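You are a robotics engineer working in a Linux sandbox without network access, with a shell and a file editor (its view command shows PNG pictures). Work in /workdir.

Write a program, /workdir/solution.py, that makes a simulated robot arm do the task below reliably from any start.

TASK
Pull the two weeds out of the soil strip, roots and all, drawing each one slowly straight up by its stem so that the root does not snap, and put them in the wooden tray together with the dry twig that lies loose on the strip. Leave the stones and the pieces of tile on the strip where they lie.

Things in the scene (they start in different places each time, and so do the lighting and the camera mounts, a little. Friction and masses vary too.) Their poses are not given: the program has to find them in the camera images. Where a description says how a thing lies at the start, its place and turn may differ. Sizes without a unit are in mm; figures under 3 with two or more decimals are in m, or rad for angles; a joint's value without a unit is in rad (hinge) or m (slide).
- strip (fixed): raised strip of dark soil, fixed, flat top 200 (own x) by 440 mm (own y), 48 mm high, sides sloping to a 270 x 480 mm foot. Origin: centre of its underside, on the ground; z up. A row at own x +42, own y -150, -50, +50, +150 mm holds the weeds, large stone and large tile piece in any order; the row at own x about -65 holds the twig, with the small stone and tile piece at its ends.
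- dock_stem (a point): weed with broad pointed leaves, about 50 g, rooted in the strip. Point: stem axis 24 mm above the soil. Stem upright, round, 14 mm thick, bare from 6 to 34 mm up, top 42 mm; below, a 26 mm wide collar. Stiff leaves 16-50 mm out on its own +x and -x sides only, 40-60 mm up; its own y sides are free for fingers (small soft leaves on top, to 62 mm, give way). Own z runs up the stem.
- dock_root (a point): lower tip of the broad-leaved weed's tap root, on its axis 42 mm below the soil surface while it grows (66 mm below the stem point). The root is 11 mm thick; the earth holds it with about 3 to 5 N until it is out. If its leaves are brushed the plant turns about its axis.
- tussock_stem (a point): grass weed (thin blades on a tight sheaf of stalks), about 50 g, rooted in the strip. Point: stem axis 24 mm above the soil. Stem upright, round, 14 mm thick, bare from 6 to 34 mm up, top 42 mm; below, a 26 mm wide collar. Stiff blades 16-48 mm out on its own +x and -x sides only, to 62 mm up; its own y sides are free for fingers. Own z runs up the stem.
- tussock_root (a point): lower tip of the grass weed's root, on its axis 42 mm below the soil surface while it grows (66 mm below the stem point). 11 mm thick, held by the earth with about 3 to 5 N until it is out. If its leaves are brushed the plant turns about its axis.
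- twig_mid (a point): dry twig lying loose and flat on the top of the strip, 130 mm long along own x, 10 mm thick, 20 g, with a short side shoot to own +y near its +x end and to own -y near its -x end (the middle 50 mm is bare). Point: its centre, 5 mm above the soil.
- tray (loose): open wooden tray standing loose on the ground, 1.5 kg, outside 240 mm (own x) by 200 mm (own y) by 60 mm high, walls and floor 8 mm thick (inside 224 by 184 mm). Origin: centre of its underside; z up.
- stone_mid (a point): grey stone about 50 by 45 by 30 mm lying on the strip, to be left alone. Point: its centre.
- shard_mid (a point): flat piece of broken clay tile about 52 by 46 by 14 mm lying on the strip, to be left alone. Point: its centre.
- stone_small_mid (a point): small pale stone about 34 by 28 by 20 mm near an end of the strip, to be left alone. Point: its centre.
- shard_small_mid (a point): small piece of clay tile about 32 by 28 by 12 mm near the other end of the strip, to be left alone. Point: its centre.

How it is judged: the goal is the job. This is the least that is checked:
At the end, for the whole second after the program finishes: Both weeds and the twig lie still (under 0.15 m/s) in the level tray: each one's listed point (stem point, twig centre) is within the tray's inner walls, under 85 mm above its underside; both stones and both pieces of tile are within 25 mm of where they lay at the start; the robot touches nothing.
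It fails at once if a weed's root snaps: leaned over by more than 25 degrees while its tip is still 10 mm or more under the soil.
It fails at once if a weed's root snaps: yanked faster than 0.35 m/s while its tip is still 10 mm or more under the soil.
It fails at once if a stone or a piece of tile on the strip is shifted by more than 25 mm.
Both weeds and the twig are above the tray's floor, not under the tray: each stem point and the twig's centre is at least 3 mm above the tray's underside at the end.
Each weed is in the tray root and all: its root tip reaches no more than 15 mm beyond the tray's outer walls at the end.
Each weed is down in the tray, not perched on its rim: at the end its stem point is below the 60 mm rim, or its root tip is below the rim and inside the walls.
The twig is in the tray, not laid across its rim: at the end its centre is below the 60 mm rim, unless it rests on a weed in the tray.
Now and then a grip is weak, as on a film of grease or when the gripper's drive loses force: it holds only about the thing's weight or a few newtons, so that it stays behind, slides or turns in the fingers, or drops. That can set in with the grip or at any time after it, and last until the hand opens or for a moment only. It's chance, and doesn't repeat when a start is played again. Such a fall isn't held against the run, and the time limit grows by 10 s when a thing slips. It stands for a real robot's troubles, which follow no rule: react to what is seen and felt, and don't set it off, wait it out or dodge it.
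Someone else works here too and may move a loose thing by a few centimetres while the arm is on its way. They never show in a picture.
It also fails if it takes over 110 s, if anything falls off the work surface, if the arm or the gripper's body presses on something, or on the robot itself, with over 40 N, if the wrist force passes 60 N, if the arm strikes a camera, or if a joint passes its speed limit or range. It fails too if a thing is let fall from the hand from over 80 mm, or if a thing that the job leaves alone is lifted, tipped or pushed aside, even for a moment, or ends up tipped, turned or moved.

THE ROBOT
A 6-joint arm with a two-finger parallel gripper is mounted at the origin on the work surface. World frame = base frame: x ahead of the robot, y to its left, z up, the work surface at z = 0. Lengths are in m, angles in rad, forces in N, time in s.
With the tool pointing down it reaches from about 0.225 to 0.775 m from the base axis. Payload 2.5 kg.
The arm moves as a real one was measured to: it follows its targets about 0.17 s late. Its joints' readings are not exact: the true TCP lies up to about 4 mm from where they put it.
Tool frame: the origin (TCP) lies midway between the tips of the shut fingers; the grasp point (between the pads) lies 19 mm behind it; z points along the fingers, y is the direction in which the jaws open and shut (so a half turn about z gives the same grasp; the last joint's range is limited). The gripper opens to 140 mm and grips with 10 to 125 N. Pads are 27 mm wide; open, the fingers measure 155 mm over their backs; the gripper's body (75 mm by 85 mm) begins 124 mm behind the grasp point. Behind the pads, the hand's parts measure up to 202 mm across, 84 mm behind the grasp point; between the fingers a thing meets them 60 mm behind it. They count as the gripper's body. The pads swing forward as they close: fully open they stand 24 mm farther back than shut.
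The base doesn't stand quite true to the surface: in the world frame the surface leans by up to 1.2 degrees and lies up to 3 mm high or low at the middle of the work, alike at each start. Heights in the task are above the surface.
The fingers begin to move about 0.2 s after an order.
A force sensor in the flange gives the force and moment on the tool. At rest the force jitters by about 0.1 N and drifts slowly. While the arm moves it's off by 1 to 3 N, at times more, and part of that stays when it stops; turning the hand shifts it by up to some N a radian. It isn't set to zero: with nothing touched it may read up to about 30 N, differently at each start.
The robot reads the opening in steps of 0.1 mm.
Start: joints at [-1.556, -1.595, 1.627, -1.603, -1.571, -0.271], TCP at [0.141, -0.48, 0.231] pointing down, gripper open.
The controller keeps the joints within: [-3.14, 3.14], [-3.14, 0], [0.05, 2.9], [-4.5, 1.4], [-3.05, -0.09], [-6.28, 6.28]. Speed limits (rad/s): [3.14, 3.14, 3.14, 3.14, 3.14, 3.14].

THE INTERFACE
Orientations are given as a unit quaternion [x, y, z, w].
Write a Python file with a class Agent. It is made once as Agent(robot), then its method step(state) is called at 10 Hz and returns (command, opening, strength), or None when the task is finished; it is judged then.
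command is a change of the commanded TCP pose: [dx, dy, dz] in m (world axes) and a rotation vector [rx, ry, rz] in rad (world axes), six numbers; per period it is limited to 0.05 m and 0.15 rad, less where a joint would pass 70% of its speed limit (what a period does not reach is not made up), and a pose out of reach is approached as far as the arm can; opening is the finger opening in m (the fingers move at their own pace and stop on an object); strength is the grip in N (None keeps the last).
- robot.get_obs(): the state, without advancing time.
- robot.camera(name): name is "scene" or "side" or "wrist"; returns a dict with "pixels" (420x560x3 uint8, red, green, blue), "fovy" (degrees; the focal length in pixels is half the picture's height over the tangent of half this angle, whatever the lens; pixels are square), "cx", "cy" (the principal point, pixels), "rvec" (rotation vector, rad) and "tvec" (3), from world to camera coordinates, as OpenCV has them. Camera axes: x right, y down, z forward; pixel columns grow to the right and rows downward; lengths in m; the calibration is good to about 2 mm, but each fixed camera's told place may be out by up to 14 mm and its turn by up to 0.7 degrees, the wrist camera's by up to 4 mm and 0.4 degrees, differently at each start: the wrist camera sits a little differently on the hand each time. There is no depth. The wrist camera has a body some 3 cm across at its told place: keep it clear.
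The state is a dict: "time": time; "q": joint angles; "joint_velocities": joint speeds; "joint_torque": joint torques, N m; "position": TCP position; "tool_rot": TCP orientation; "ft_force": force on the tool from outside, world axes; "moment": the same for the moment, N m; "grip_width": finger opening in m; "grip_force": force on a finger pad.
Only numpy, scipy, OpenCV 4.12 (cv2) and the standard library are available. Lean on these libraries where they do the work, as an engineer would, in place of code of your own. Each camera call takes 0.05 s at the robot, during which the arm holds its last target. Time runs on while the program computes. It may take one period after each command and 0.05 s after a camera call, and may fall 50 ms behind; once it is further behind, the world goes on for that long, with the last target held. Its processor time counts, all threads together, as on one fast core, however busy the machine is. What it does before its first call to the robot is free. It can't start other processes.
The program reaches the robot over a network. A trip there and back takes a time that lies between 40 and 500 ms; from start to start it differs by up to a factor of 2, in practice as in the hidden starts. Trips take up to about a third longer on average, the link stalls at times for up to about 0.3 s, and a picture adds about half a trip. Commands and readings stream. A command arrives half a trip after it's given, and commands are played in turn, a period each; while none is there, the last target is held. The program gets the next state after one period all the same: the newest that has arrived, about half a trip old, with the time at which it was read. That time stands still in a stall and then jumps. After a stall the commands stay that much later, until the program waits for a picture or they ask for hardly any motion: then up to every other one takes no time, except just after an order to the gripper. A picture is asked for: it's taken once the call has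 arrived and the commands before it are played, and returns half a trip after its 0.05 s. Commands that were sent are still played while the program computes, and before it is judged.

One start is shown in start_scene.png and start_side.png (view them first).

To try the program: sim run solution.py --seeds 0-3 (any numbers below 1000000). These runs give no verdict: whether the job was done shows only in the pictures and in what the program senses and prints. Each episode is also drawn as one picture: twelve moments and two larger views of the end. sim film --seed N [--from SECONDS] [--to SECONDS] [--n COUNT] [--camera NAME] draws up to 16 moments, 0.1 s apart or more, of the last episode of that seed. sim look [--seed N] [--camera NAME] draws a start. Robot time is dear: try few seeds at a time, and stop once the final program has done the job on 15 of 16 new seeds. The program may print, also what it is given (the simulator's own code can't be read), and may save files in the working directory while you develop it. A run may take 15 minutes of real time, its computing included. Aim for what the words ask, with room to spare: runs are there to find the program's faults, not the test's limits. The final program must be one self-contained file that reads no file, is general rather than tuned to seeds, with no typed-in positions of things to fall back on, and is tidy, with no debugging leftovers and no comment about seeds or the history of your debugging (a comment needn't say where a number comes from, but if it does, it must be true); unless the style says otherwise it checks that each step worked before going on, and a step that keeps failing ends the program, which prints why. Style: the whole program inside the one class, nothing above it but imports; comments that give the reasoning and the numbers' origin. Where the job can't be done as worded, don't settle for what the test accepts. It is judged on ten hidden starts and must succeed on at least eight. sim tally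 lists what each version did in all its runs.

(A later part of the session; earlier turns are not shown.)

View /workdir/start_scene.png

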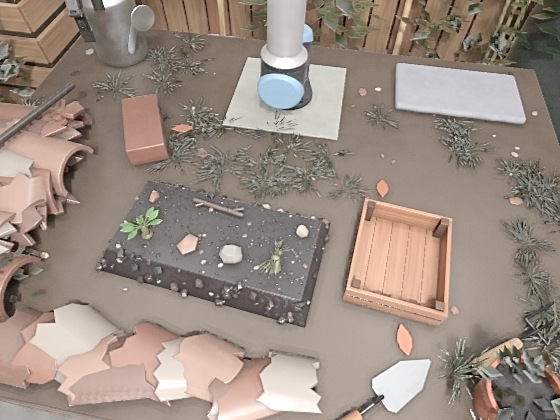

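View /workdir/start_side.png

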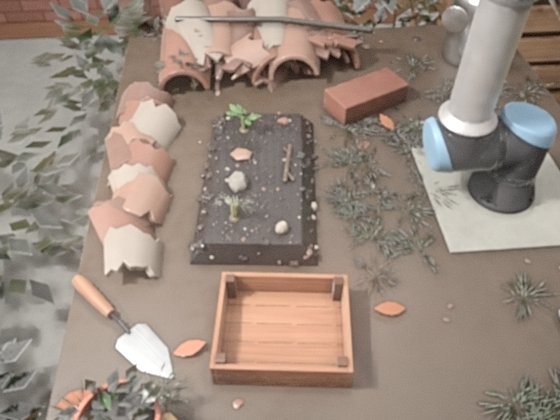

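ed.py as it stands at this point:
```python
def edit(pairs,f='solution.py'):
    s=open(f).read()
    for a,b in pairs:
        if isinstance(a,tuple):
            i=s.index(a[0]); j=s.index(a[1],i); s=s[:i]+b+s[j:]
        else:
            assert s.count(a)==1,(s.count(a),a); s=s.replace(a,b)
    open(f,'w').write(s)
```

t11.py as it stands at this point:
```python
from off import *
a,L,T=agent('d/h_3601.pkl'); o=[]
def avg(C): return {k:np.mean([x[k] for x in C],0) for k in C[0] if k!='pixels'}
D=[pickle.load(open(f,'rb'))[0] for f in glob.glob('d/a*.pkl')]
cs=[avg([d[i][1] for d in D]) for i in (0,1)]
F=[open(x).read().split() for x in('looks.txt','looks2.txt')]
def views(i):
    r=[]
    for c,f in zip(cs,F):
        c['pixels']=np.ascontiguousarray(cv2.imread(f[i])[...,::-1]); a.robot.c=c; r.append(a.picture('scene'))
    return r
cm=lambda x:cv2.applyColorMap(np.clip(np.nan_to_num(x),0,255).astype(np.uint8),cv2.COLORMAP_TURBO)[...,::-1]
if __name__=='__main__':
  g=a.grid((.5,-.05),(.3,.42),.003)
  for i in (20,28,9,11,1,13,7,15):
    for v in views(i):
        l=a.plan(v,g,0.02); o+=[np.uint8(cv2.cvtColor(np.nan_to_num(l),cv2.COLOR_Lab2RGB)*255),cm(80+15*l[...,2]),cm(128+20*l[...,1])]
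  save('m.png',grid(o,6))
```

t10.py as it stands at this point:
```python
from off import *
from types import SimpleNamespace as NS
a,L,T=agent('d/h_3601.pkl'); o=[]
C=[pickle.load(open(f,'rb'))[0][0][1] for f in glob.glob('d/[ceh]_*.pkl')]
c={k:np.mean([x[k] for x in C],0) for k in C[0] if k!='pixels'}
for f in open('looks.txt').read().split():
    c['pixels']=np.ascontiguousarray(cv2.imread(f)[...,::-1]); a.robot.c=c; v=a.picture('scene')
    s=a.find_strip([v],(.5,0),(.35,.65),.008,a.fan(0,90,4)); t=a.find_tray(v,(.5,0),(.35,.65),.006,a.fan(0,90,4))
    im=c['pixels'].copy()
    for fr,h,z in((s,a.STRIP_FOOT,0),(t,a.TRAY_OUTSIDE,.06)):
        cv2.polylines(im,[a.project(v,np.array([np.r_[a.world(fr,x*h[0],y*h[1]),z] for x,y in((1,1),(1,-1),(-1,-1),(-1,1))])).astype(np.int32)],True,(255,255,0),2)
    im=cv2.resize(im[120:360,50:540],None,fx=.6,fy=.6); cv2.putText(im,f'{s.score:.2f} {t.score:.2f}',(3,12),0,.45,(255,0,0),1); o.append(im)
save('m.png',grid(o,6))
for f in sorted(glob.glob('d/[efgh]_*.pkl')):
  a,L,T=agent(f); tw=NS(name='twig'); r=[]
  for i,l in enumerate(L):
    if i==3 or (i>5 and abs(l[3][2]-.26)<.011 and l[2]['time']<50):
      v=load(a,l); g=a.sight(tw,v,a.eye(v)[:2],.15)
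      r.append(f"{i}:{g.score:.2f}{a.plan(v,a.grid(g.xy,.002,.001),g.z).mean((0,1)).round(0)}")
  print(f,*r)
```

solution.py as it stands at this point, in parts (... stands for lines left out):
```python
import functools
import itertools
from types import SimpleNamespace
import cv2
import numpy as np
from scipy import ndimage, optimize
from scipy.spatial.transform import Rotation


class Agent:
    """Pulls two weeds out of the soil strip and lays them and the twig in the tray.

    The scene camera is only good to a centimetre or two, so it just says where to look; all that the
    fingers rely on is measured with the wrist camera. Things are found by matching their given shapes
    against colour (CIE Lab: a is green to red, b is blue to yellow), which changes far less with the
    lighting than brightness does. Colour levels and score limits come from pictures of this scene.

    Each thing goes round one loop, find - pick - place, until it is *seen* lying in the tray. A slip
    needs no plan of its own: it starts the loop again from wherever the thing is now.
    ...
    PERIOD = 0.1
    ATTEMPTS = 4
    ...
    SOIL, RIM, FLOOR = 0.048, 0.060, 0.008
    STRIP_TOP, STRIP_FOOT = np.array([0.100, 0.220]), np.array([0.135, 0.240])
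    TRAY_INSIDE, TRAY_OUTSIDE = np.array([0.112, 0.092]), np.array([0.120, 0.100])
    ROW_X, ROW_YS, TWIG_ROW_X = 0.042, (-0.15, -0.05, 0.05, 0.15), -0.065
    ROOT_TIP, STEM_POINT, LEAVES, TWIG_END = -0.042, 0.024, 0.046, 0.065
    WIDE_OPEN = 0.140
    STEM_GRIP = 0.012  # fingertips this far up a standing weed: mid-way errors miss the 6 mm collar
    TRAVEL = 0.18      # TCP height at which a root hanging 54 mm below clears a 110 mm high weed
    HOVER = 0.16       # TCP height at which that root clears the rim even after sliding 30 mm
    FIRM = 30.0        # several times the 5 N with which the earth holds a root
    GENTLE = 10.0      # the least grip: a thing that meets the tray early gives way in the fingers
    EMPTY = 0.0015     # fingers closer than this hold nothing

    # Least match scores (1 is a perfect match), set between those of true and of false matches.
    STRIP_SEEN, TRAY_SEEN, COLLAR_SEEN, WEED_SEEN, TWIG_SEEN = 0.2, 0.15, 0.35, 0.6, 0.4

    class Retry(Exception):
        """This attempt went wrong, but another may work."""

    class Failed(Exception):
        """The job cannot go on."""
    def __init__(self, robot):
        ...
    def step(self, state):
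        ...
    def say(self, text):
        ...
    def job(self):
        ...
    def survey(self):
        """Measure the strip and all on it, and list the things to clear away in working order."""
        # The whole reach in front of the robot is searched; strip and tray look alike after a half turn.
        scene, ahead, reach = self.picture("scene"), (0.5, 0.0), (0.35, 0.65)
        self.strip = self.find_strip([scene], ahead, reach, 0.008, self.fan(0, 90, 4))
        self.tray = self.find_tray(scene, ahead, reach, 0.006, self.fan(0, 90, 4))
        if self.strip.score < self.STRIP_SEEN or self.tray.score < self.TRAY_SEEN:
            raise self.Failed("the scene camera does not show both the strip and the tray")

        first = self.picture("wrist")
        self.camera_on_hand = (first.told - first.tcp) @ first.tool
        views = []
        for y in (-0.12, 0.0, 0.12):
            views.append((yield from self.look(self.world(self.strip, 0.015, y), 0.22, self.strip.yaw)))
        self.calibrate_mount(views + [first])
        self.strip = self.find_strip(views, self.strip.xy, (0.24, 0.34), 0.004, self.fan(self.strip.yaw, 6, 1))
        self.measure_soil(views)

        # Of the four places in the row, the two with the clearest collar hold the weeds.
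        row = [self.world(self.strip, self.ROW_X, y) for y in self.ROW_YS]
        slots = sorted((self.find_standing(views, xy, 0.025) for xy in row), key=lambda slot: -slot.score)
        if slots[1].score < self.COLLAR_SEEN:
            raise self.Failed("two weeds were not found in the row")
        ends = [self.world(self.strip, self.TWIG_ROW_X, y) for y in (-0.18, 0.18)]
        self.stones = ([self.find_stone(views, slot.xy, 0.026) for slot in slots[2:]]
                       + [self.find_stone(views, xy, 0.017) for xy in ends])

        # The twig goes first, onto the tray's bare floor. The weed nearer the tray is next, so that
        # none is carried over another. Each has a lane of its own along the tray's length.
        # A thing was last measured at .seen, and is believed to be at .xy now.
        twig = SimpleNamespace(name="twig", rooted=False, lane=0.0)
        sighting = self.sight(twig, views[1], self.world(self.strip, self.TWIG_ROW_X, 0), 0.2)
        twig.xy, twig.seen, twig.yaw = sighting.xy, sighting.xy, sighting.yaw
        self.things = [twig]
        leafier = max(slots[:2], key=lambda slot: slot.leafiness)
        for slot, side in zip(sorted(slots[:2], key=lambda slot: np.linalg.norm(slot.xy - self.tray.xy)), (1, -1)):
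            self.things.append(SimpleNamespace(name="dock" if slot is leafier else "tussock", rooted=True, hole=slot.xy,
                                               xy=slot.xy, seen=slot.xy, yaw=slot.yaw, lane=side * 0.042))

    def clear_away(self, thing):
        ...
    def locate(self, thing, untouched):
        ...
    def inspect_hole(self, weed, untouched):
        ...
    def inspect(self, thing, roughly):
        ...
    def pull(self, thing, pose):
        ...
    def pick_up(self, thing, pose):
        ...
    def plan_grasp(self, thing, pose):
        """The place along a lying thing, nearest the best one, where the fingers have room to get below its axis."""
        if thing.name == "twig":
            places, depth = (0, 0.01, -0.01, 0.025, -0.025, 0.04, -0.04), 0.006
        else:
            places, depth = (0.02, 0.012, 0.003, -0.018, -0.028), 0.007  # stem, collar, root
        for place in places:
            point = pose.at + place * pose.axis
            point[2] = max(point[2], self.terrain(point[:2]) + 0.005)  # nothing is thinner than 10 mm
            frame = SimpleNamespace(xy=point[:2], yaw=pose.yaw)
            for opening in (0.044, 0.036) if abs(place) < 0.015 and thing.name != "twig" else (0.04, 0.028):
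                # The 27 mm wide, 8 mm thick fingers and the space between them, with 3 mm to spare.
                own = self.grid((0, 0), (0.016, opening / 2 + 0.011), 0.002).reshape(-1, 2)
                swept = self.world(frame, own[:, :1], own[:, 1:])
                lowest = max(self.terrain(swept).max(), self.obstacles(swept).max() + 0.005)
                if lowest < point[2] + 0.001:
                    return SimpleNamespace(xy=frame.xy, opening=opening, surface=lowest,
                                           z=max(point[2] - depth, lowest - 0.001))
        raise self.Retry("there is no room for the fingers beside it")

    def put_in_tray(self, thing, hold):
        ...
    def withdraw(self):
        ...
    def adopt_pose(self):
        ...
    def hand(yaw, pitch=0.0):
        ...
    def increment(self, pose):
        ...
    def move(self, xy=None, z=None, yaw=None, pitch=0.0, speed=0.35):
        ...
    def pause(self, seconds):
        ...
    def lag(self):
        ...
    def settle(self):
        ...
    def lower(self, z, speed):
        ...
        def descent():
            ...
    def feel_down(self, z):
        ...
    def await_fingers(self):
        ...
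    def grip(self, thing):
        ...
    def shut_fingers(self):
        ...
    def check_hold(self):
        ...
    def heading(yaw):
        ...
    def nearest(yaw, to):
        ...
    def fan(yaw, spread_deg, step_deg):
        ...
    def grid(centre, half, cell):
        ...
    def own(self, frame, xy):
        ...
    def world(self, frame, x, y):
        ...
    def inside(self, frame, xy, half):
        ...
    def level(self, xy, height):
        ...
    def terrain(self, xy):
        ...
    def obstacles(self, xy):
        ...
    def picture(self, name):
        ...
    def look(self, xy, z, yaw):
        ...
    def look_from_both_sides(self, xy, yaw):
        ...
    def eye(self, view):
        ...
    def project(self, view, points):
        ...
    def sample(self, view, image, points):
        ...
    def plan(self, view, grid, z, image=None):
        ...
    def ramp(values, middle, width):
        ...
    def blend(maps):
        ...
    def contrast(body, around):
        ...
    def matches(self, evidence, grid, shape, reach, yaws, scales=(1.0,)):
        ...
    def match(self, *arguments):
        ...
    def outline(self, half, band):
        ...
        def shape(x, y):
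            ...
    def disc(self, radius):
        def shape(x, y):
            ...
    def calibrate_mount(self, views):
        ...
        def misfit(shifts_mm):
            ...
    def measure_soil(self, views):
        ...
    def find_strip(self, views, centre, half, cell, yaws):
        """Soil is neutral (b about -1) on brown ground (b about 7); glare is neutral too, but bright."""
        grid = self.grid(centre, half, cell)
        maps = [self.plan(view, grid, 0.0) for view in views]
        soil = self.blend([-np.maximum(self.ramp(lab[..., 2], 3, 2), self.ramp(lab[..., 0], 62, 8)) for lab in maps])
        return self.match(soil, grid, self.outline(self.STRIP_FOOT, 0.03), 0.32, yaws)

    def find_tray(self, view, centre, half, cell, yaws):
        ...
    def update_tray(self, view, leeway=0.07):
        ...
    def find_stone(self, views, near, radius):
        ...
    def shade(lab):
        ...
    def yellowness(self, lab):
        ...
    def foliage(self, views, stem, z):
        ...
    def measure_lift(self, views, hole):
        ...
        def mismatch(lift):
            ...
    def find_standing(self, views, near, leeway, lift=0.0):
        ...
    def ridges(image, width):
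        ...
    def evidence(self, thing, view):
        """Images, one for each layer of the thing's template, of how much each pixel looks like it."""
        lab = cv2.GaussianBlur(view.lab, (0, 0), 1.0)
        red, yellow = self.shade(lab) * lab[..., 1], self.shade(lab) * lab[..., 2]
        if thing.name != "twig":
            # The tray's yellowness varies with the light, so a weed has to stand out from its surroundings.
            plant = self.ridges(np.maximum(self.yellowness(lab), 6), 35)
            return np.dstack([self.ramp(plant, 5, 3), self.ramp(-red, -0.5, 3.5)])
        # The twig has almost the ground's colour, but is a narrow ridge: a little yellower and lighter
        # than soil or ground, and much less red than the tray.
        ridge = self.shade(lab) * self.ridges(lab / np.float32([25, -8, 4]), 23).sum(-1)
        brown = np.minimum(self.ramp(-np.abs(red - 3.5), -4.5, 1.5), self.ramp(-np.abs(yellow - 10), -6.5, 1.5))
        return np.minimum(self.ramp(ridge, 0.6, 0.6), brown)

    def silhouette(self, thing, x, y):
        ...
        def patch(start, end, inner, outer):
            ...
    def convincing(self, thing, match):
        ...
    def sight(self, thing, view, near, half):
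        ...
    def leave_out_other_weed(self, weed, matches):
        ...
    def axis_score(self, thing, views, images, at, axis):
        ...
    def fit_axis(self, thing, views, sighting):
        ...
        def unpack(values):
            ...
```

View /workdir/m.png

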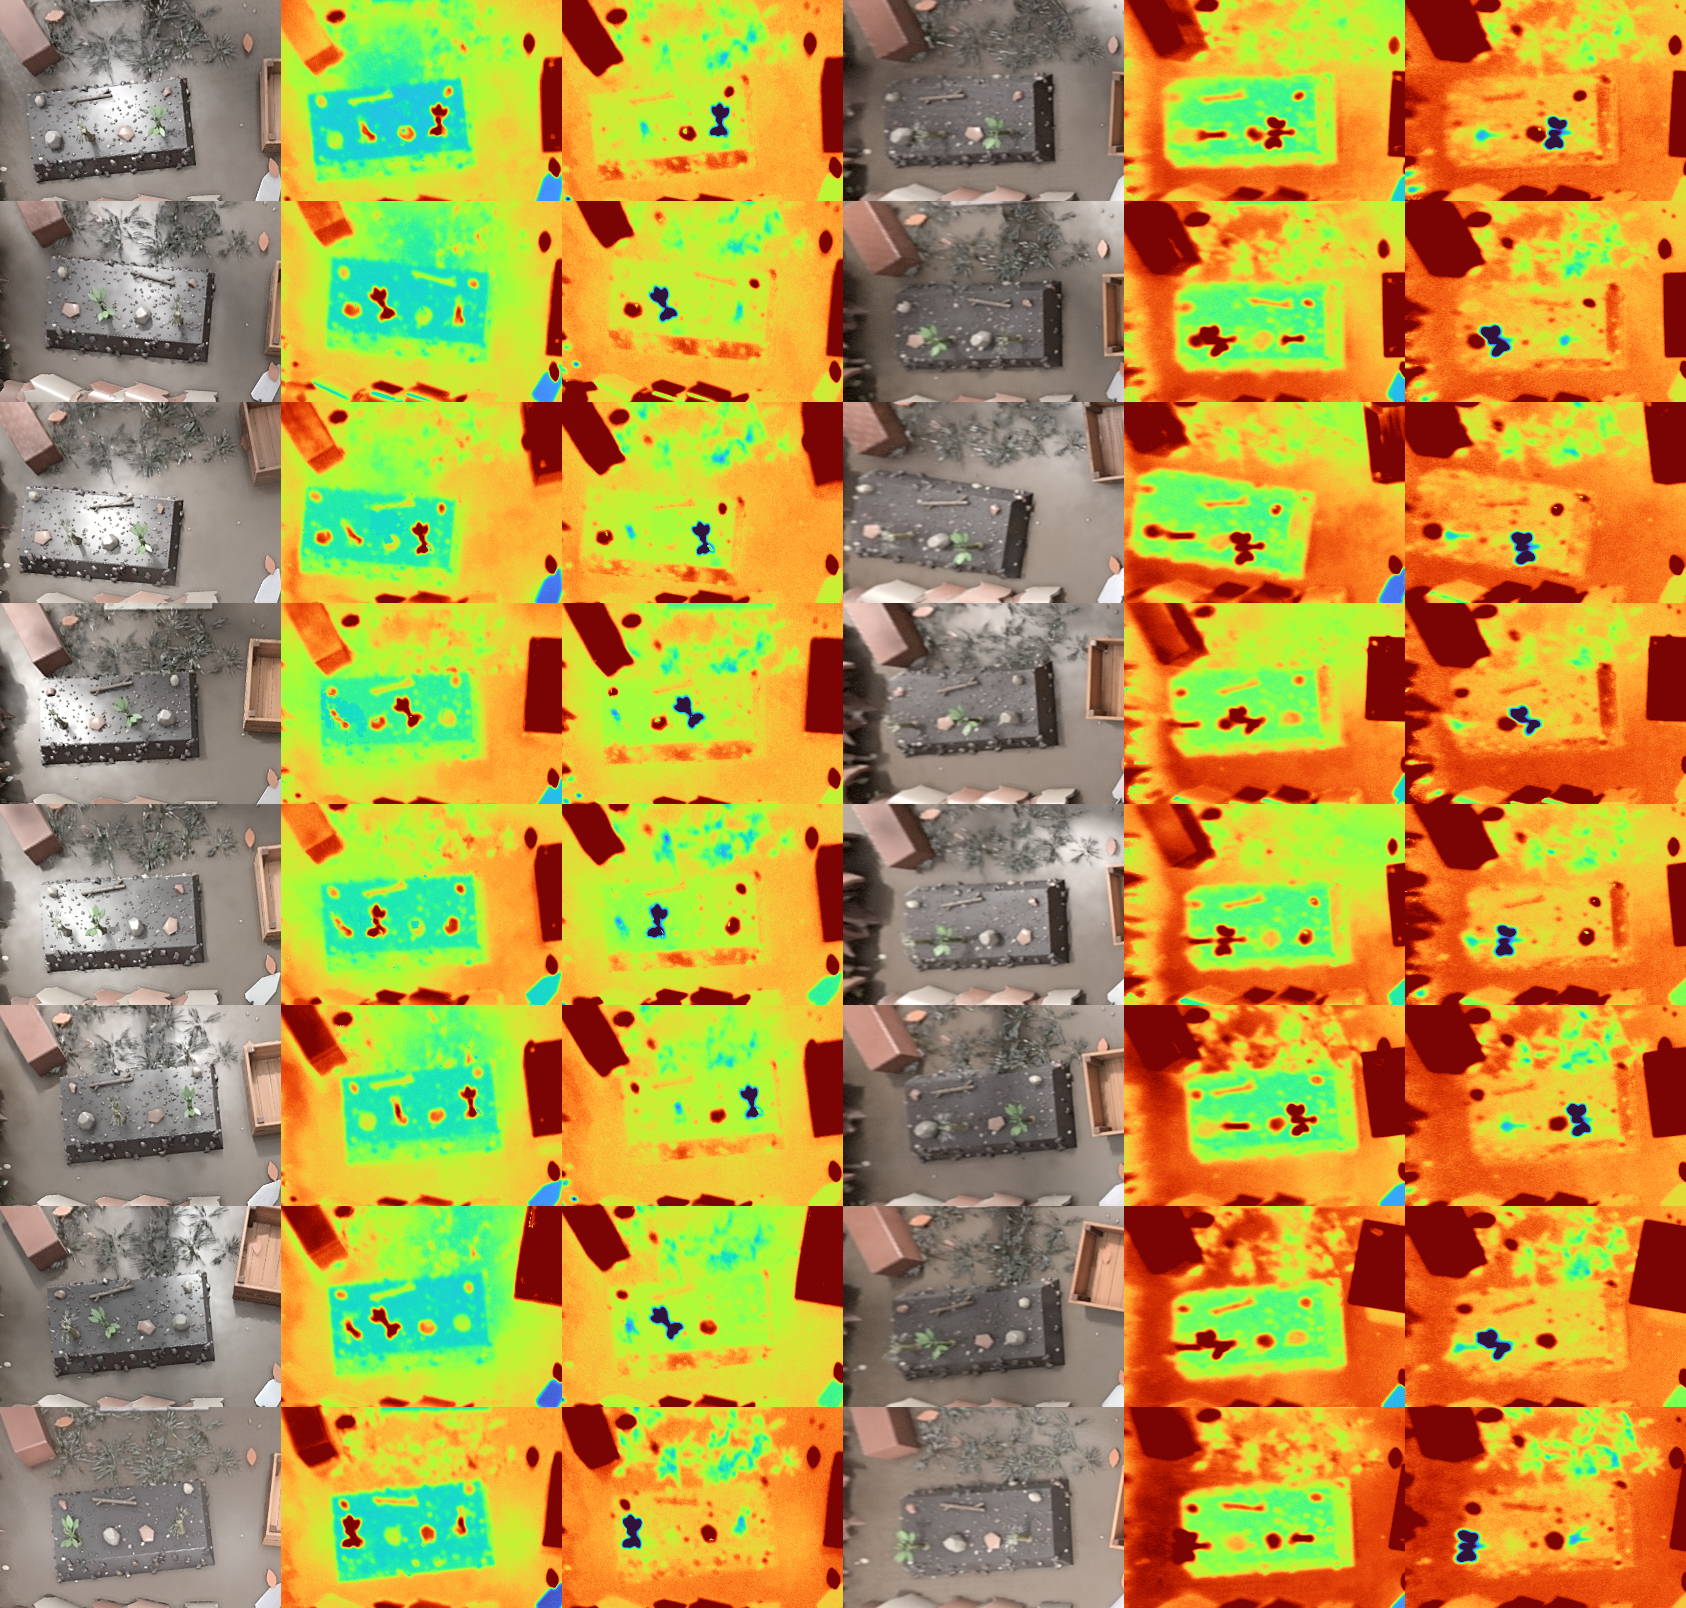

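```bash
cd /workdir; python3 - <<'E'
from ed import edit
edit([
(('        """Soil is neutral','        return self.match(soil'),'''        """The soil is the least yellow large area in a picture, some 7 in b below the ground, glare or not."""
        grid = self.grid(centre, half, cell)
        maps = [self.plan(view, grid, 0.0)[..., 2] for view in views]
        soil = self.blend([-self.ramp(yellow, np.nanpercentile(yellow, 5) + 4, 3) for yellow in maps])
'''),
("""        scene, ahead, reach = self.picture("scene"), (0.5, 0.0), (0.35, 0.65)
        self.strip = self.find_strip([scene],""","""        scene, side = self.picture("scene"), self.picture("side")
        ahead, reach = (0.5, 0.0), (0.35, 0.65)
        self.strip = self.find_strip([scene, side],"""),
("the scene camera does not show","the fixed cameras do not show"),
("The scene camera is only good to a centimetre or two, so it just says where to look;","The fixed cameras are only good to about 2 cm, so they just say where to look;"),
("for slot, side in zip(","for slot, lane in zip("),
("self.tray.xy)), (1, -1)):","self.tray.xy)), self.LANES):"),
("lane=side * 0.042","lane=lane"),
("    FIRM = ","    LANES = (0.042, -0.042)  # the tray's own y at which the weeds are laid, either side of the twig\n    FIRM = "),
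("self.ramp(-np.abs(red - 3.5), -4.5, 1.5), self.ramp(-np.abs(yellow - 10), -6.5, 1.5)","self.ramp(-np.abs(red - 3.5), -4.8, 1.5), self.ramp(-np.abs(yellow - 10.5), -7, 1.5)"),
("places, depth = (0, 0.01, -0.01, 0.025, -0.025, 0.04, -0.04), 0.006","places, depth, clearance = (0, 0.01, -0.01, 0.025, -0.025, 0.04, -0.04), 0.006, 0.005"),
("places, depth = (0.02, 0.012, 0.003, -0.018, -0.028), 0.007","places, depth, clearance = (0.02, 0.012, 0.003, -0.018, -0.028), 0.007, 0.012"),
("surface=lowest,","surface=max(lowest, point[2] - clearance),"),
])
E
cat > t12.py <<'E'
from t11 import *
for i in range(36):
    V=views(i); s=a.find_strip(V,(.5,0),(.35,.65),.008,a.fan(0,90,4)); v=V[0]
    im=np.uint8(cv2.cvtColor(v.lab,cv2.COLOR_Lab2RGB)*255); h=a.STRIP_FOOT
    cv2.polylines(im,[a.project(v,np.array([np.r_[a.world(s,x*h[0],y*h[1]),0] for x,y in((1,1),(1,-1),(-1,-1),(-1,1))])).astype(np.int32)],True,(255,255,0),2)
    im=cv2.resize(im[120:360,50:540],None,fx=.6,fy=.6); cv2.putText(im,f'{s.score:.2f}',(3,12),0,.45,(255,0,0),1); o.append(im)
save('m.png',grid(o,6))
for f in sorted(glob.glob('d/[bceh]_*.pkl')+glob.glob('d/g_*.pkl')):
  a,L,T=agent(f); V=[load(a,L[k]) for k in (2,3,4)]; old=a.strip
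  s=a.find_strip(V,old.xy+.01,(.24,.34),.004,a.fan(old.yaw,8,1)); a.strip=s
  S=sorted((a.find_standing(V,a.world(s,.042,y),.025) for y in a.ROW_YS),key=lambda s:-s.score)
  print(f,round(s.score,2),round(s.yaw-old.yaw,3),[(a.own(s,x.xy)*1000).round().tolist() for x in S[:2]],np.nanmedian(a.plan(V[1],a.grid(s.xy,(.07,.15),.003),.048),(0,1)))
E
python3 t12.py; python3 t10.py | cut -c1-160 >o.txt; cat o.txt; python3 t12.py >/dev/null
```

View /workdir/m.png

```text
d/b_3936.pkl 0.49 0.0 [[41.0, 149.0], [39.0, -50.0]] [50.672   0.3855  1.4521]
d/c_22888.pkl 0.44 -0.052 [[41.0, -146.0], [42.0, 53.0]] [50.2369 -0.1523  1.7495]
d/c_32302.pkl 0.46 -0.017 [[39.0, -47.0], [39.0, -147.0]] [50.4716  0.0508  1.4739]
d/c_45874.pkl 0.53 0.0 [[42.0, -145.0], [41.0, -44.0]] [50.3977  0.4897  1.3399]
d/c_804.pkl 0.55 0.0 [[41.0, 156.0], [41.0, -142.0]] [48.4321  1.2573  1.2516]
d/e_1135.pkl 0.51 -0.017 [[42.0, -48.0], [42.0, -147.0]] [49.7902  0.3866  1.1733]
d/e_25241.pkl 0.54 0.0 [[42.0, 148.0], [42.0, 48.0]] [44.8735  0.0458  1.2354]
d/e_44199.pkl 0.52 -0.017 [[44.0, 51.0], [45.0, 149.0]] [48.4896  0.9661  1.0503]
d/g_27492.pkl 0.48 -0.035 [[44.0, 55.0], [42.0, 155.0]] [50.1865  0.3806  1.703 ]
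d/g_39085.pkl 0.45 -0.017 [[43.0, -148.0], [44.0, -48.0]] [50.6559  0.4706  1.0207]
d/g_54105.pkl 0.57 0.017 [[35.0, -147.0], [36.0, -46.0]] [45.79    0.836   1.2527]
d/h_1010.pkl 0.56 0.0 [[42.0, -155.0], [42.0, 143.0]] [47.3645  0.7213  0.5242]
d/h_13322.pkl 0.51 0.0 [[43.0, 54.0], [43.0, 155.0]] [49.8506  0.4269  1.3604]
d/h_3601.pkl 0.55 -0.017 [[41.0, 150.0], [41.0, -50.0]] [50.165  0.595  2.293]
d/h_4050.pkl 0.45 0.0 [[41.0, -50.0], [42.0, 150.0]] [46.6095  0.5092  1.3241]
d/e_1135.pkl 3:0.70[64.  3. 10.] 10:0.72[54.  4. 11.]
d/e_25241.pkl 3:0.78[62.  2.  8.] 8:0.76[56.  2.  8.] 14:0.72[50.  4. 11.]
d/e_44199.pkl 3:0.77[56.  3. 10.]
d/f_27492.pkl 3:0.77[59.  3. 10.] 9:0.66[53.  3. 10.] 14:0.60[50.  5. 12.]
d/f_39085.pkl 3:0.72[57.  3.  8.] 9:0.76[46.  4. 11.]
d/f_44199.pkl 3:0.77[56.  3. 10.] 9:0.29[25.  3.  6.] 10:0.42[79.  8. 13.] 11:0.50[34.  3.  7.] 14:0.30[43.  1. 13.] 15:0.21[45.  1.  6.] 16:0.37[74.  9. 16.]
d/f_54105.pkl 3:0.73[58.  3.  9.] 10:0.77[59.  4. 11.]
d/g_27492.pkl 3:0.77[59.  3. 10.] 8:0.78[53.  3.  9.] 14:0.62[53.  5. 11.]
d/g_39085.pkl 3:0.72[56.  3.  8.] 9:0.75[46.  4. 11.]
d/g_54105.pkl 3:0.73[58.  3.  9.] 10:0.74[60.  4. 11.]
d/h_1010.pkl 3:0.79[59.  3. 10.] 10:0.78[65.  3.  9.] 14:0.77[66.  3.  9.]
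d/h_13322.pkl 3:0.79[58.  3. 10.] 13:0.73[63.  3.  9.]
d/h_3601.pkl 3:0.62[67.  3.  9.] 9:0.55[54.  5. 13.] 15:0.54[53.  5. 13.]
d/h_4050.pkl 3:0.76[66.  2.  8.] 9:0.73[47.  4. 10.] 13:0.73[45.  4. 10.]
```

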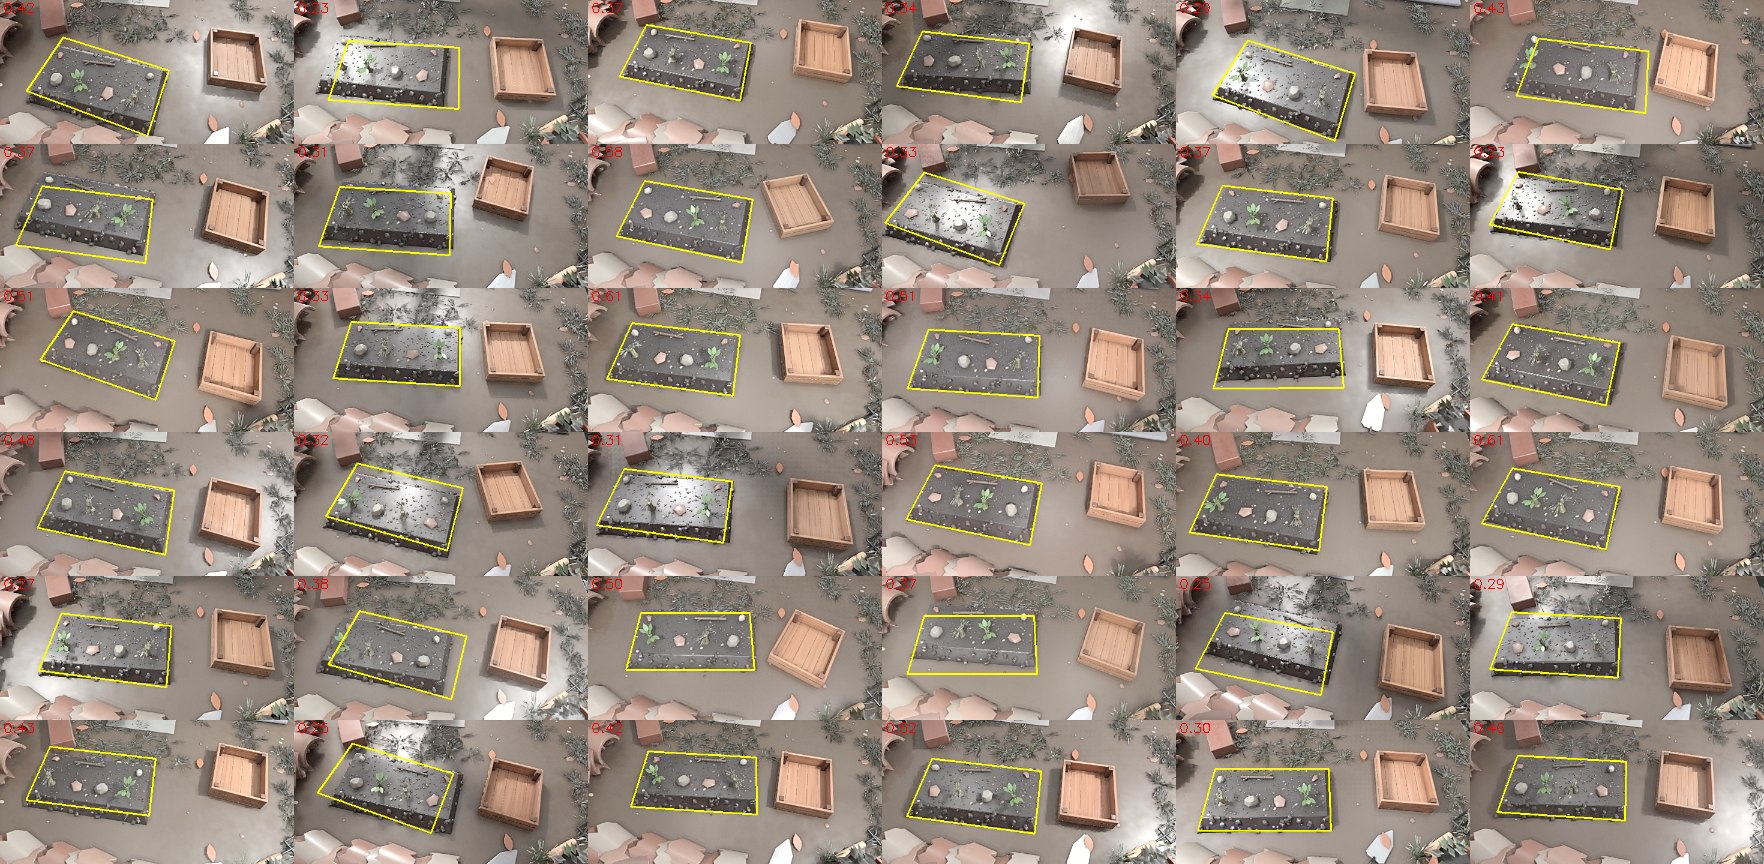

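```bash
cd /workdir; python3 - <<'E'
from ed import edit
edit([
("self.ramp(-np.abs(red - 3.5), -4.8, 1.5), self.ramp(-np.abs(yellow - 10.5), -7, 1.5)","self.ramp(-np.abs(red - 3.5), -4.5, 1.5), self.ramp(-np.abs(yellow - 10), -6.5, 1.5)"),
("0.2, 0.15, 0.35, 0.6, 0.4","0.15, 0.15, 0.35, 0.6, 0.43"),
("self.fan(self.strip.yaw, 6, 1)","self.fan(self.strip.yaw, 10, 1)"),
])
E
sed -n 1,420p solution.py; awk 'length>120' solution.py | wc -l; wc -l solution.py
```

```text
import functools
import itertools
from types import SimpleNamespace

import cv2
import numpy as np
from scipy import ndimage, optimize
from scipy.spatial.transform import Rotation


class Agent:
    """Pulls two weeds out of the soil strip and lays them and the twig in the tray.

    The fixed cameras are only good to about 2 cm, so they just say where to look; all that the
    fingers rely on is measured with the wrist camera. Things are found by matching their given shapes
    against colour (CIE Lab: a is green to red, b is blue to yellow), which changes far less with the
    lighting than brightness does. Colour levels and score limits come from pictures of this scene.

    Each thing goes round one loop, find - pick - place, until it is *seen* lying in the tray. A slip
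    needs no plan of its own: it starts the loop again from wherever the thing is now.

    The job is a generator that yields one TCP increment per period. Units are m, rad, N and s.
    """

    PERIOD = 0.1
    ATTEMPTS = 4

    # Sizes from the task. Places along a weed are counted from the underside of its collar.
    SOIL, RIM, FLOOR = 0.048, 0.060, 0.008
    STRIP_TOP, STRIP_FOOT = np.array([0.100, 0.220]), np.array([0.135, 0.240])
    TRAY_INSIDE, TRAY_OUTSIDE = np.array([0.112, 0.092]), np.array([0.120, 0.100])
    ROW_X, ROW_YS, TWIG_ROW_X = 0.042, (-0.15, -0.05, 0.05, 0.15), -0.065
    ROOT_TIP, STEM_POINT, LEAVES, TWIG_END = -0.042, 0.024, 0.046, 0.065
    WIDE_OPEN = 0.140

    STEM_GRIP = 0.012  # fingertips this far up a standing weed: mid-way errors miss the 6 mm collar
    TRAVEL = 0.18      # TCP height at which a root hanging 54 mm below clears a 110 mm high weed
    HOVER = 0.16       # TCP height at which that root clears the rim even after sliding 30 mm
    LANES = (0.042, -0.042)  # the tray's own y at which the weeds are laid, either side of the twig
    FIRM = 30.0        # several times the 5 N with which the earth holds a root
    GENTLE = 10.0      # the least grip: a thing that meets the tray early gives way in the fingers
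    EMPTY = 0.0015     # fingers closer than this hold nothing

    # Least match scores (1 is a perfect match), set between those of true and of false matches.
    STRIP_SEEN, TRAY_SEEN, COLLAR_SEEN, WEED_SEEN, TWIG_SEEN = 0.15, 0.15, 0.35, 0.6, 0.43

    class Retry(Exception):
        """This attempt went wrong, but another may work."""

    class Failed(Exception):
        """The job cannot go on."""

    def __init__(self, robot):
        cv2.setNumThreads(1)
        self.robot = robot
        self.script = self.job()
        self.opening, self.strength = self.WIDE_OPEN, self.FIRM
        self.mount_error = np.zeros(3)
        self.held = None

    def step(self, state):
        self.state = state
        if self.held and state["grip_width"] > self.EMPTY:
            self.held.xy = np.array(state["position"][:2])  # where to start looking, should it fall
        try:
            return next(self.script), self.opening, self.strength
        except StopIteration:
            self.say("done: both weeds and the twig were seen in the tray")
        except self.Failed as why:
            self.say(f"stopped: {why}")
        return None

    def say(self, text):
        print(f"{self.state['time']:5.1f} s  {text}")

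    # ------------------------------------------------------------------ the job

    def job(self):
        self.adopt_pose()
        yield from self.survey()
        for thing in self.things:
            yield from self.clear_away(thing)

    def survey(self):
        """Measure the strip and all on it, and list the things to clear away in working order."""
        # The whole reach in front of the robot is searched; strip and tray look alike after a half turn.
        scene, side = self.picture("scene"), self.picture("side")
        ahead, reach = (0.5, 0.0), (0.35, 0.65)
        self.strip = self.find_strip([scene, side], ahead, reach, 0.008, self.fan(0, 90, 4))
        self.tray = self.find_tray(scene, ahead, reach, 0.006, self.fan(0, 90, 4))
        if self.strip.score < self.STRIP_SEEN or self.tray.score < self.TRAY_SEEN:
            raise self.Failed("the fixed cameras do not show both the strip and the tray")

        first = self.picture("wrist")
        self.camera_on_hand = (first.told - first.tcp) @ first.tool
        views = []
        for y in (-0.12, 0.0, 0.12):
            views.append((yield from self.look(self.world(self.strip, 0.015, y), 0.22, self.strip.yaw)))
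        self.calibrate_mount(views + [first])
        self.strip = self.find_strip(views, self.strip.xy, (0.24, 0.34), 0.004, self.fan(self.strip.yaw, 10, 1))
        self.measure_soil(views)

        # Of the four places in the row, the two with the clearest collar hold the weeds.
        row = [self.world(self.strip, self.ROW_X, y) for y in self.ROW_YS]
        slots = sorted((self.find_standing(views, xy, 0.025) for xy in row), key=lambda slot: -slot.score)
        if slots[1].score < self.COLLAR_SEEN:
            raise self.Failed("two weeds were not found in the row")
        ends = [self.world(self.strip, self.TWIG_ROW_X, y) for y in (-0.18, 0.18)]
        self.stones = ([self.find_stone(views, slot.xy, 0.026) for slot in slots[2:]]
                       + [self.find_stone(views, xy, 0.017) for xy in ends])

        # The twig goes first, onto the tray's bare floor. The weed nearer the tray is next, so that
        # none is carried over another. Each has a lane of its own along the tray's length.
        # A thing was last measured at .seen, and is believed to be at .xy now.
        twig = SimpleNamespace(name="twig", rooted=False, lane=0.0)
        sighting = self.sight(twig, views[1], self.world(self.strip, self.TWIG_ROW_X, 0), 0.2)
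        twig.xy, twig.seen, twig.yaw = sighting.xy, sighting.xy, sighting.yaw
        self.things = [twig]
        leafier = max(slots[:2], key=lambda slot: slot.leafiness)
        for slot, lane in zip(sorted(slots[:2], key=lambda slot: np.linalg.norm(slot.xy - self.tray.xy)), self.LANES):
            self.things.append(SimpleNamespace(name="dock" if slot is leafier else "tussock", rooted=True, hole=slot.xy,
                                               xy=slot.xy, seen=slot.xy, yaw=slot.yaw, lane=lane))

    def clear_away(self, thing):
        for attempt in range(self.ATTEMPTS + 1):
            try:
                pose = yield from self.locate(thing, untouched=attempt == 0)
                thing.rooted = pose.standing
                if pose.in_tray:
                    thing.rest = self.own(self.tray, pose.xy)
                    self.say(f"the {thing.name} is in the tray")
                    return
                if attempt < self.ATTEMPTS:
                    hold = yield from (self.pull if pose.standing else self.pick_up)(thing, pose)
                    yield from self.put_in_tray(thing, hold)
            except self.Retry as why:
                self.say(f"{thing.name}: {why}")
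                yield from self.withdraw()
        raise self.Failed(f"the {thing.name} is not in the tray after {self.ATTEMPTS} attempts")

    def locate(self, thing, untouched):
        """Where the thing is now: where it was, else near where it left the hand, else anywhere on the way."""
        stayed = np.linalg.norm(thing.xy - thing.seen) < 0.03
        if stayed:
            pose = yield from (self.inspect_hole(thing, untouched) if thing.rooted else self.inspect(thing, thing))
            if pose:
                return pose

        spots = [thing.xy, (self.tray.xy + self.strip.xy) / 2, thing.xy + (0.12, 0), thing.xy - (0.12, 0),
                 self.tray.xy, self.strip.xy]
        for spot in spots:
            self.opening = self.WIDE_OPEN  # uncovers the middle of the picture
            view = yield from self.look(spot, 0.26, self.tray.yaw)
            self.update_tray(view)
            sighting = self.sight(thing, view, spot, 0.13 if self.inside(self.tray, spot, 0.01) else 0.2)
            if not self.convincing(thing, sighting):
                continue
            # With both ends well inside the walls it cannot be on the rim, whatever its height.
            if all(self.inside(self.tray, end, self.TRAY_INSIDE - 0.008) for end in sighting.ends):
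                return SimpleNamespace(xy=sighting.xy, in_tray=True, standing=False)
            pose = yield from self.inspect(thing, sighting)
            if pose:
                return pose

        pose = thing.rooted and (yield from self.inspect_hole(thing, False))
        if not pose:
            raise self.Failed(f"the {thing.name} is nowhere to be seen")
        return pose

    def inspect_hole(self, weed, untouched):
        """The pose of a weed that stands in its hole, or None if it does not."""
        views = yield from self.look_from_both_sides(weed.hole, weed.yaw)
        if untouched:
            pose = self.find_standing(views, weed.hole, 0.012)
        elif self.convincing(weed, self.sight(weed, views[0], weed.hole, 0.1)):
            return None  # it came out and fell over
        else:
            pose = self.find_standing(views, weed.hole, 0.012, self.measure_lift(views, weed.hole))
        return pose if pose.score > self.COLLAR_SEEN else None

    def inspect(self, thing, roughly):
        """The pose in space of a thing that lies about there, or None if a close look does not bear it out."""
        views = yield from self.look_from_both_sides(roughly.xy, roughly.yaw)
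        pose = self.fit_axis(thing, views, self.sight(thing, views[0], roughly.xy, 0.13))
        if not self.convincing(thing, pose):
            return None
        main, other = [pose.at + s * pose.axis for s in
                       ((0, 0) if thing.name == "twig" else (self.STEM_POINT, self.ROOT_TIP))]
        pose.in_tray = (self.inside(self.tray, main[:2], self.TRAY_INSIDE - 0.004)
                        and self.inside(self.tray, other[:2], self.TRAY_INSIDE)
                        and min(main[2], other[2]) < self.level(self.tray.xy, self.RIM - 0.012))
        return pose

    def pull(self, thing, pose):
        """Take a standing weed by its stem, from its leafless sides, and draw it straight up."""
        thing.yaw = self.nearest(pose.yaw, 0)
        self.opening = 0.05  # clears the leaves' flanks, and the backs stay 35 mm from the next stone
        yield from self.move(pose.xy, max(pose.z + 0.09, 0.14), thing.yaw)
        yield from self.await_fingers()
        if not (yield from self.lower(pose.z + self.STEM_GRIP, 0.11)):
            raise self.Retry("the fingers met something on the way down")
        yield from self.grip(thing)
        # 42 mm frees the root; 25 mm more allow for sliding in the fingers. 0.05 m/s is a seventh of
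        # the speed that snaps a root.
        yield from self.move(z=self.level(pose.xy, self.SOIL) + self.STEM_GRIP + 0.067, speed=0.05)
        yield from self.move(z=self.TRAVEL, speed=0.15)
        # Leaned over by 26 degrees with its root tip 6 mm above the floor, the weed tips gently out
        # between the fingers and along its lane; the tip is set so that its 104 mm end up centred.
        pitch, root = -0.45, self.STEM_GRIP - self.ROOT_TIP
        return SimpleNamespace(pitch=pitch, x=0.045 + root * np.sin(pitch), y=thing.lane,
                               height=0.006 + root * np.cos(pitch), release=0.06)

    def pick_up(self, thing, pose):
        """Take a lying thing from above, the jaws across its axis."""
        grasp = self.plan_grasp(thing, pose)
        thing.xy = thing.seen = pose.xy
        thing.yaw = pose.yaw
        self.opening = grasp.opening
        yield from self.move(grasp.xy, max(pose.at[2] + 0.05, 0.125), self.nearest(pose.yaw, self.pose[3]))
        yield from self.await_fingers()
        yield from self.pause(0.2)
        # Someone may have moved it since it was measured; most of it still shows from here.
        view = self.picture("wrist")
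        if self.axis_score(thing, [view], [self.evidence(thing, view)], pose.at, pose.axis) < 0.6 * pose.score:
            raise self.Retry("it is no longer where it was seen")
        # The surface was found up to 2 mm higher than measured, so the last 5 mm above it are felt for.
        if not (yield from self.lower(max(grasp.z, grasp.surface + 0.005), 0.11)):
            raise self.Retry("the fingers met something on the way down")
        if self.pose[2] > grasp.z + 0.001:
            yield from self.feel_down(grasp.z)
        yield from self.grip(thing)
        gap = self.pose[2] - self.terrain(grasp.xy)
        yield from self.move(z=self.HOVER, speed=0.15)
        if thing.name == "twig":
            # It travels end-on and is turned only above the tray, so that a fall does not roll it up
            # against the tray's wall, where the fingers cannot get round it.
            yield from self.move(self.tray.xy)
        # It hangs as it lay, so it is let go as high above the floor, plus 10 mm for the doubt in the
        # floor's height. Leaves may now stick out 50 mm sideways, so the lane is nearer the middle.
        return SimpleNamespace(pitch=0.0, x=0.0, y=0.7 * thing.lane, height=np.clip(gap, 0.002, 0.03) + 0.01,
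                               release=0.04)

    def plan_grasp(self, thing, pose):
        """The place along a lying thing, nearest the best one, where the fingers have room to get below its axis."""
        if thing.name == "twig":
            places, depth, clearance = (0, 0.01, -0.01, 0.025, -0.025, 0.04, -0.04), 0.006, 0.005
        else:
            places, depth, clearance = (0.02, 0.012, 0.003, -0.018, -0.028), 0.007, 0.012  # stem, collar, root
        for place in places:
            point = pose.at + place * pose.axis
            point[2] = max(point[2], self.terrain(point[:2]) + 0.005)  # nothing is thinner than 10 mm
            frame = SimpleNamespace(xy=point[:2], yaw=pose.yaw)
            for opening in (0.044, 0.036) if abs(place) < 0.015 and thing.name != "twig" else (0.04, 0.028):
                # The 27 mm wide, 8 mm thick fingers and the space between them, with 3 mm to spare.
                own = self.grid((0, 0), (0.016, opening / 2 + 0.011), 0.002).reshape(-1, 2)
                swept = self.world(frame, own[:, :1], own[:, 1:])
                lowest = max(self.terrain(swept).max(), self.obstacles(swept).max() + 0.005)
                if lowest < point[2] + 0.001:
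                    return SimpleNamespace(xy=frame.xy, opening=opening, surface=max(lowest, point[2] - clearance),
                                           z=max(point[2] - depth, lowest - 0.001))
        raise self.Retry("there is no room for the fingers beside it")

    def put_in_tray(self, thing, hold):
        # The tray may be moved at any time, so it is measured from right above until it stays put.
        for _ in range(4):
            spot = self.world(self.tray, hold.x, hold.y)
            yield from self.move(spot, self.HOVER, self.tray.yaw, hold.pitch)
            yield from self.pause(0.2)
            seen = self.update_tray(self.picture("wrist"))
            if seen and np.linalg.norm(self.world(self.tray, hold.x, hold.y) - spot) < 0.02:
                break
            if not seen:
                self.update_tray((yield from self.look(self.tray.xy, 0.33, self.tray.yaw)), leeway=0.15)
        else:
            raise self.Failed("the tray cannot be found in one place")
        self.strength = self.GENTLE
        yield from self.move(self.world(self.tray, hold.x, hold.y), 0.135, self.tray.yaw, hold.pitch)
        height = self.level(self.tray.xy, self.FLOOR) + hold.height
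        yield from self.lower(height, 0.12)
        if self.pose[2] > height + 0.045:
            raise self.Failed(f"the {thing.name} is blocked too high above the tray's floor to be let go")
        self.check_hold()
        self.held, thing.xy = None, self.tray.xy
        self.opening = hold.release
        yield from self.await_fingers()
        yield from self.pause(0.2)  # lets it fall clear of the fingers
        back = self.pose[:3] - 0.09 * self.hand(*self.pose[3:]).apply([0, 0, 1])
        yield from self.move(back[:2], back[2], pitch=hold.pitch, speed=0.2)

    def withdraw(self):
        """After a mishap, which always leaves the hand empty or its load still resting: let go and rise."""
        self.held = None
        self.opening = max(self.opening, 0.02)
        if self.state["grip_width"] > self.EMPTY:
            yield from self.await_fingers()
        yield from self.move(z=max(self.pose[2], self.TRAVEL), pitch=self.pose[4], speed=0.2)

    # ------------------------------------------------------------ arm and fingers

    def adopt_pose(self):
        """self.pose is the commanded x, y, z, yaw and pitch; here it is set to where the arm rests."""
        _, pitch, yaw = Rotation.from_quat(self.state["tool_rot"]).as_euler("xyz")
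        self.pose = np.r_[self.state["position"], yaw, pitch]

    @staticmethod
    def hand(yaw, pitch=0.0):
        """The tool pointing down with its x axis along yaw, leaned about the jaws' axis by pitch."""
        return Rotation.from_euler("xyz", [np.pi, pitch, yaw])

    def increment(self, pose):
        spin = self.hand(*pose[3:]) * self.hand(*self.pose[3:]).inv()
        shift, self.pose = pose[:3] - self.pose[:3], pose
        return np.r_[shift, spin.as_rotvec()]

    def move(self, xy=None, z=None, yaw=None, pitch=0.0, speed=0.35):
        """A straight move with a half-sine speed profile that peaks at no more than speed."""
        start = self.pose
        way = np.r_[start[:2] if xy is None else xy, start[2] if z is None else z,
                    start[3] if yaw is None else yaw, pitch] - start
        length, turn = np.linalg.norm(way[:3]), np.linalg.norm(way[3:])
        # What the controller cuts off is not made up, so stay under its 1.5 rad/s for the tool and
        # 2.2 rad/s for a joint; the last joint also undoes the base's turn (at a radius of 0.35 m or more).
        at_peak = max(length / speed, turn / 1.3, (turn + length / 0.35) / 1.9)
        count = int(np.ceil(max(np.pi / 2 * at_peak, 1.7 * np.sqrt(length)) / self.PERIOD))
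        for k in range(1, count + 1):
            self.check_hold()
            yield self.increment(start + way * (1 - np.cos(np.pi * k / count)) / 2)

    def pause(self, seconds):
        for _ in range(round(seconds / self.PERIOD)):
            yield np.zeros(6)

    def lag(self):
        return np.linalg.norm(self.state["position"] - self.pose[:3])

    def settle(self):
        for _ in range(15):
            if self.lag() < 0.0005:
                return
            yield np.zeros(6)

    def lower(self, z, speed):
        """Go straight down; on meeting something (well above the sensor's 3 N error) ease off and return False."""
        unloaded = self.state["ft_force"][2]

        def descent():
            yield from self.move(z=z, pitch=self.pose[4], speed=speed)
            yield from self.settle()

        for motion in descent():
            yield motion
            if self.state["ft_force"][2] - unloaded > 9:
                yield self.increment(np.r_[self.pose[:2], self.state["position"][2] + 0.003, self.pose[3:]])
                yield from self.settle()
                return False
        return True

    def feel_down(self, z):
        """Creep down to z, or until the fingertips touch.

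        Pressing on the soil was measured at about 18 N per mm, so the command never leads the last
        reading by more than 1.5 mm, however late that reading is.
        """
        yield from self.pause(0.2)
        unloaded = self.state["ft_force"][2]
        for _ in range(50):
            reached = self.state["position"][2]
            if self.state["ft_force"][2] - unloaded > 3.5:
                # The pads swing 1 mm forward as they shut and must not drag on the ground.
                yield self.increment(np.r_[self.pose[:2], reached + 0.0025, self.pose[3:]])
                break
            if reached < z + 0.0004:
                break
            yield self.increment(np.r_[self.pose[:2], max(z, reached - 0.0015), self.pose[3:]])
        yield from self.pause(0.2)

    def await_fingers(self):
        for _ in range(25):
            if abs(self.state["grip_width"] - self.opening) < 0.003:
                return
            yield np.zeros(6)
        raise self.Failed("the fingers do not reach the opening ordered")

    def grip(self, thing):
        """Close on the thing, and check that the gap fits it and that the pads really press."""
        opened = self.opening
        for _ in range(3):
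            width = yield from self.shut_fingers()
            # The pads give by 2 to 3 mm: the twig reads 7, a stem 12, and nothing is wider than the collar.
            fits = 0.004 < width < 0.028
            if fits and self.state["grip_force"] > self.FIRM / 2:
                self.held = thing
                return
            self.opening = opened
            if not fits:
                raise self.Retry(f"the fingers stopped at {width * 1000:.0f} mm, which is no grip")
            self.say(f"{thing.name}: the grip is only {self.state['grip_force']:.0f} N, gripping again")
            yield from self.await_fingers()
        raise self.Retry("the grip stays weak")

    def shut_fingers(self):
        """Shut the fingers until three fresh readings agree; returns the gap."""
        width = opened = self.state["grip_width"]
        stamp, steady = self.state["time"], 0
        self.opening, self.strength = 0.0, self.FIRM
        for _ in range(30):
            yield np.zeros(6)
            if self.state["time"] > stamp:
                now = self.state["grip_width"]
                steady = steady + 1 if abs(now - width) < 0.0003 and now < opened - 0.003 else 0
                width, stamp = now, self.state["time"]
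            if steady == 2:
                break
        return width

    def check_hold(self):
        if self.held and self.state["grip_width"] < self.EMPTY:
            raise self.Retry("it slipped out of the fingers")

    # ------------------------------------------------------------------ geometry
4
817 solution.py
```

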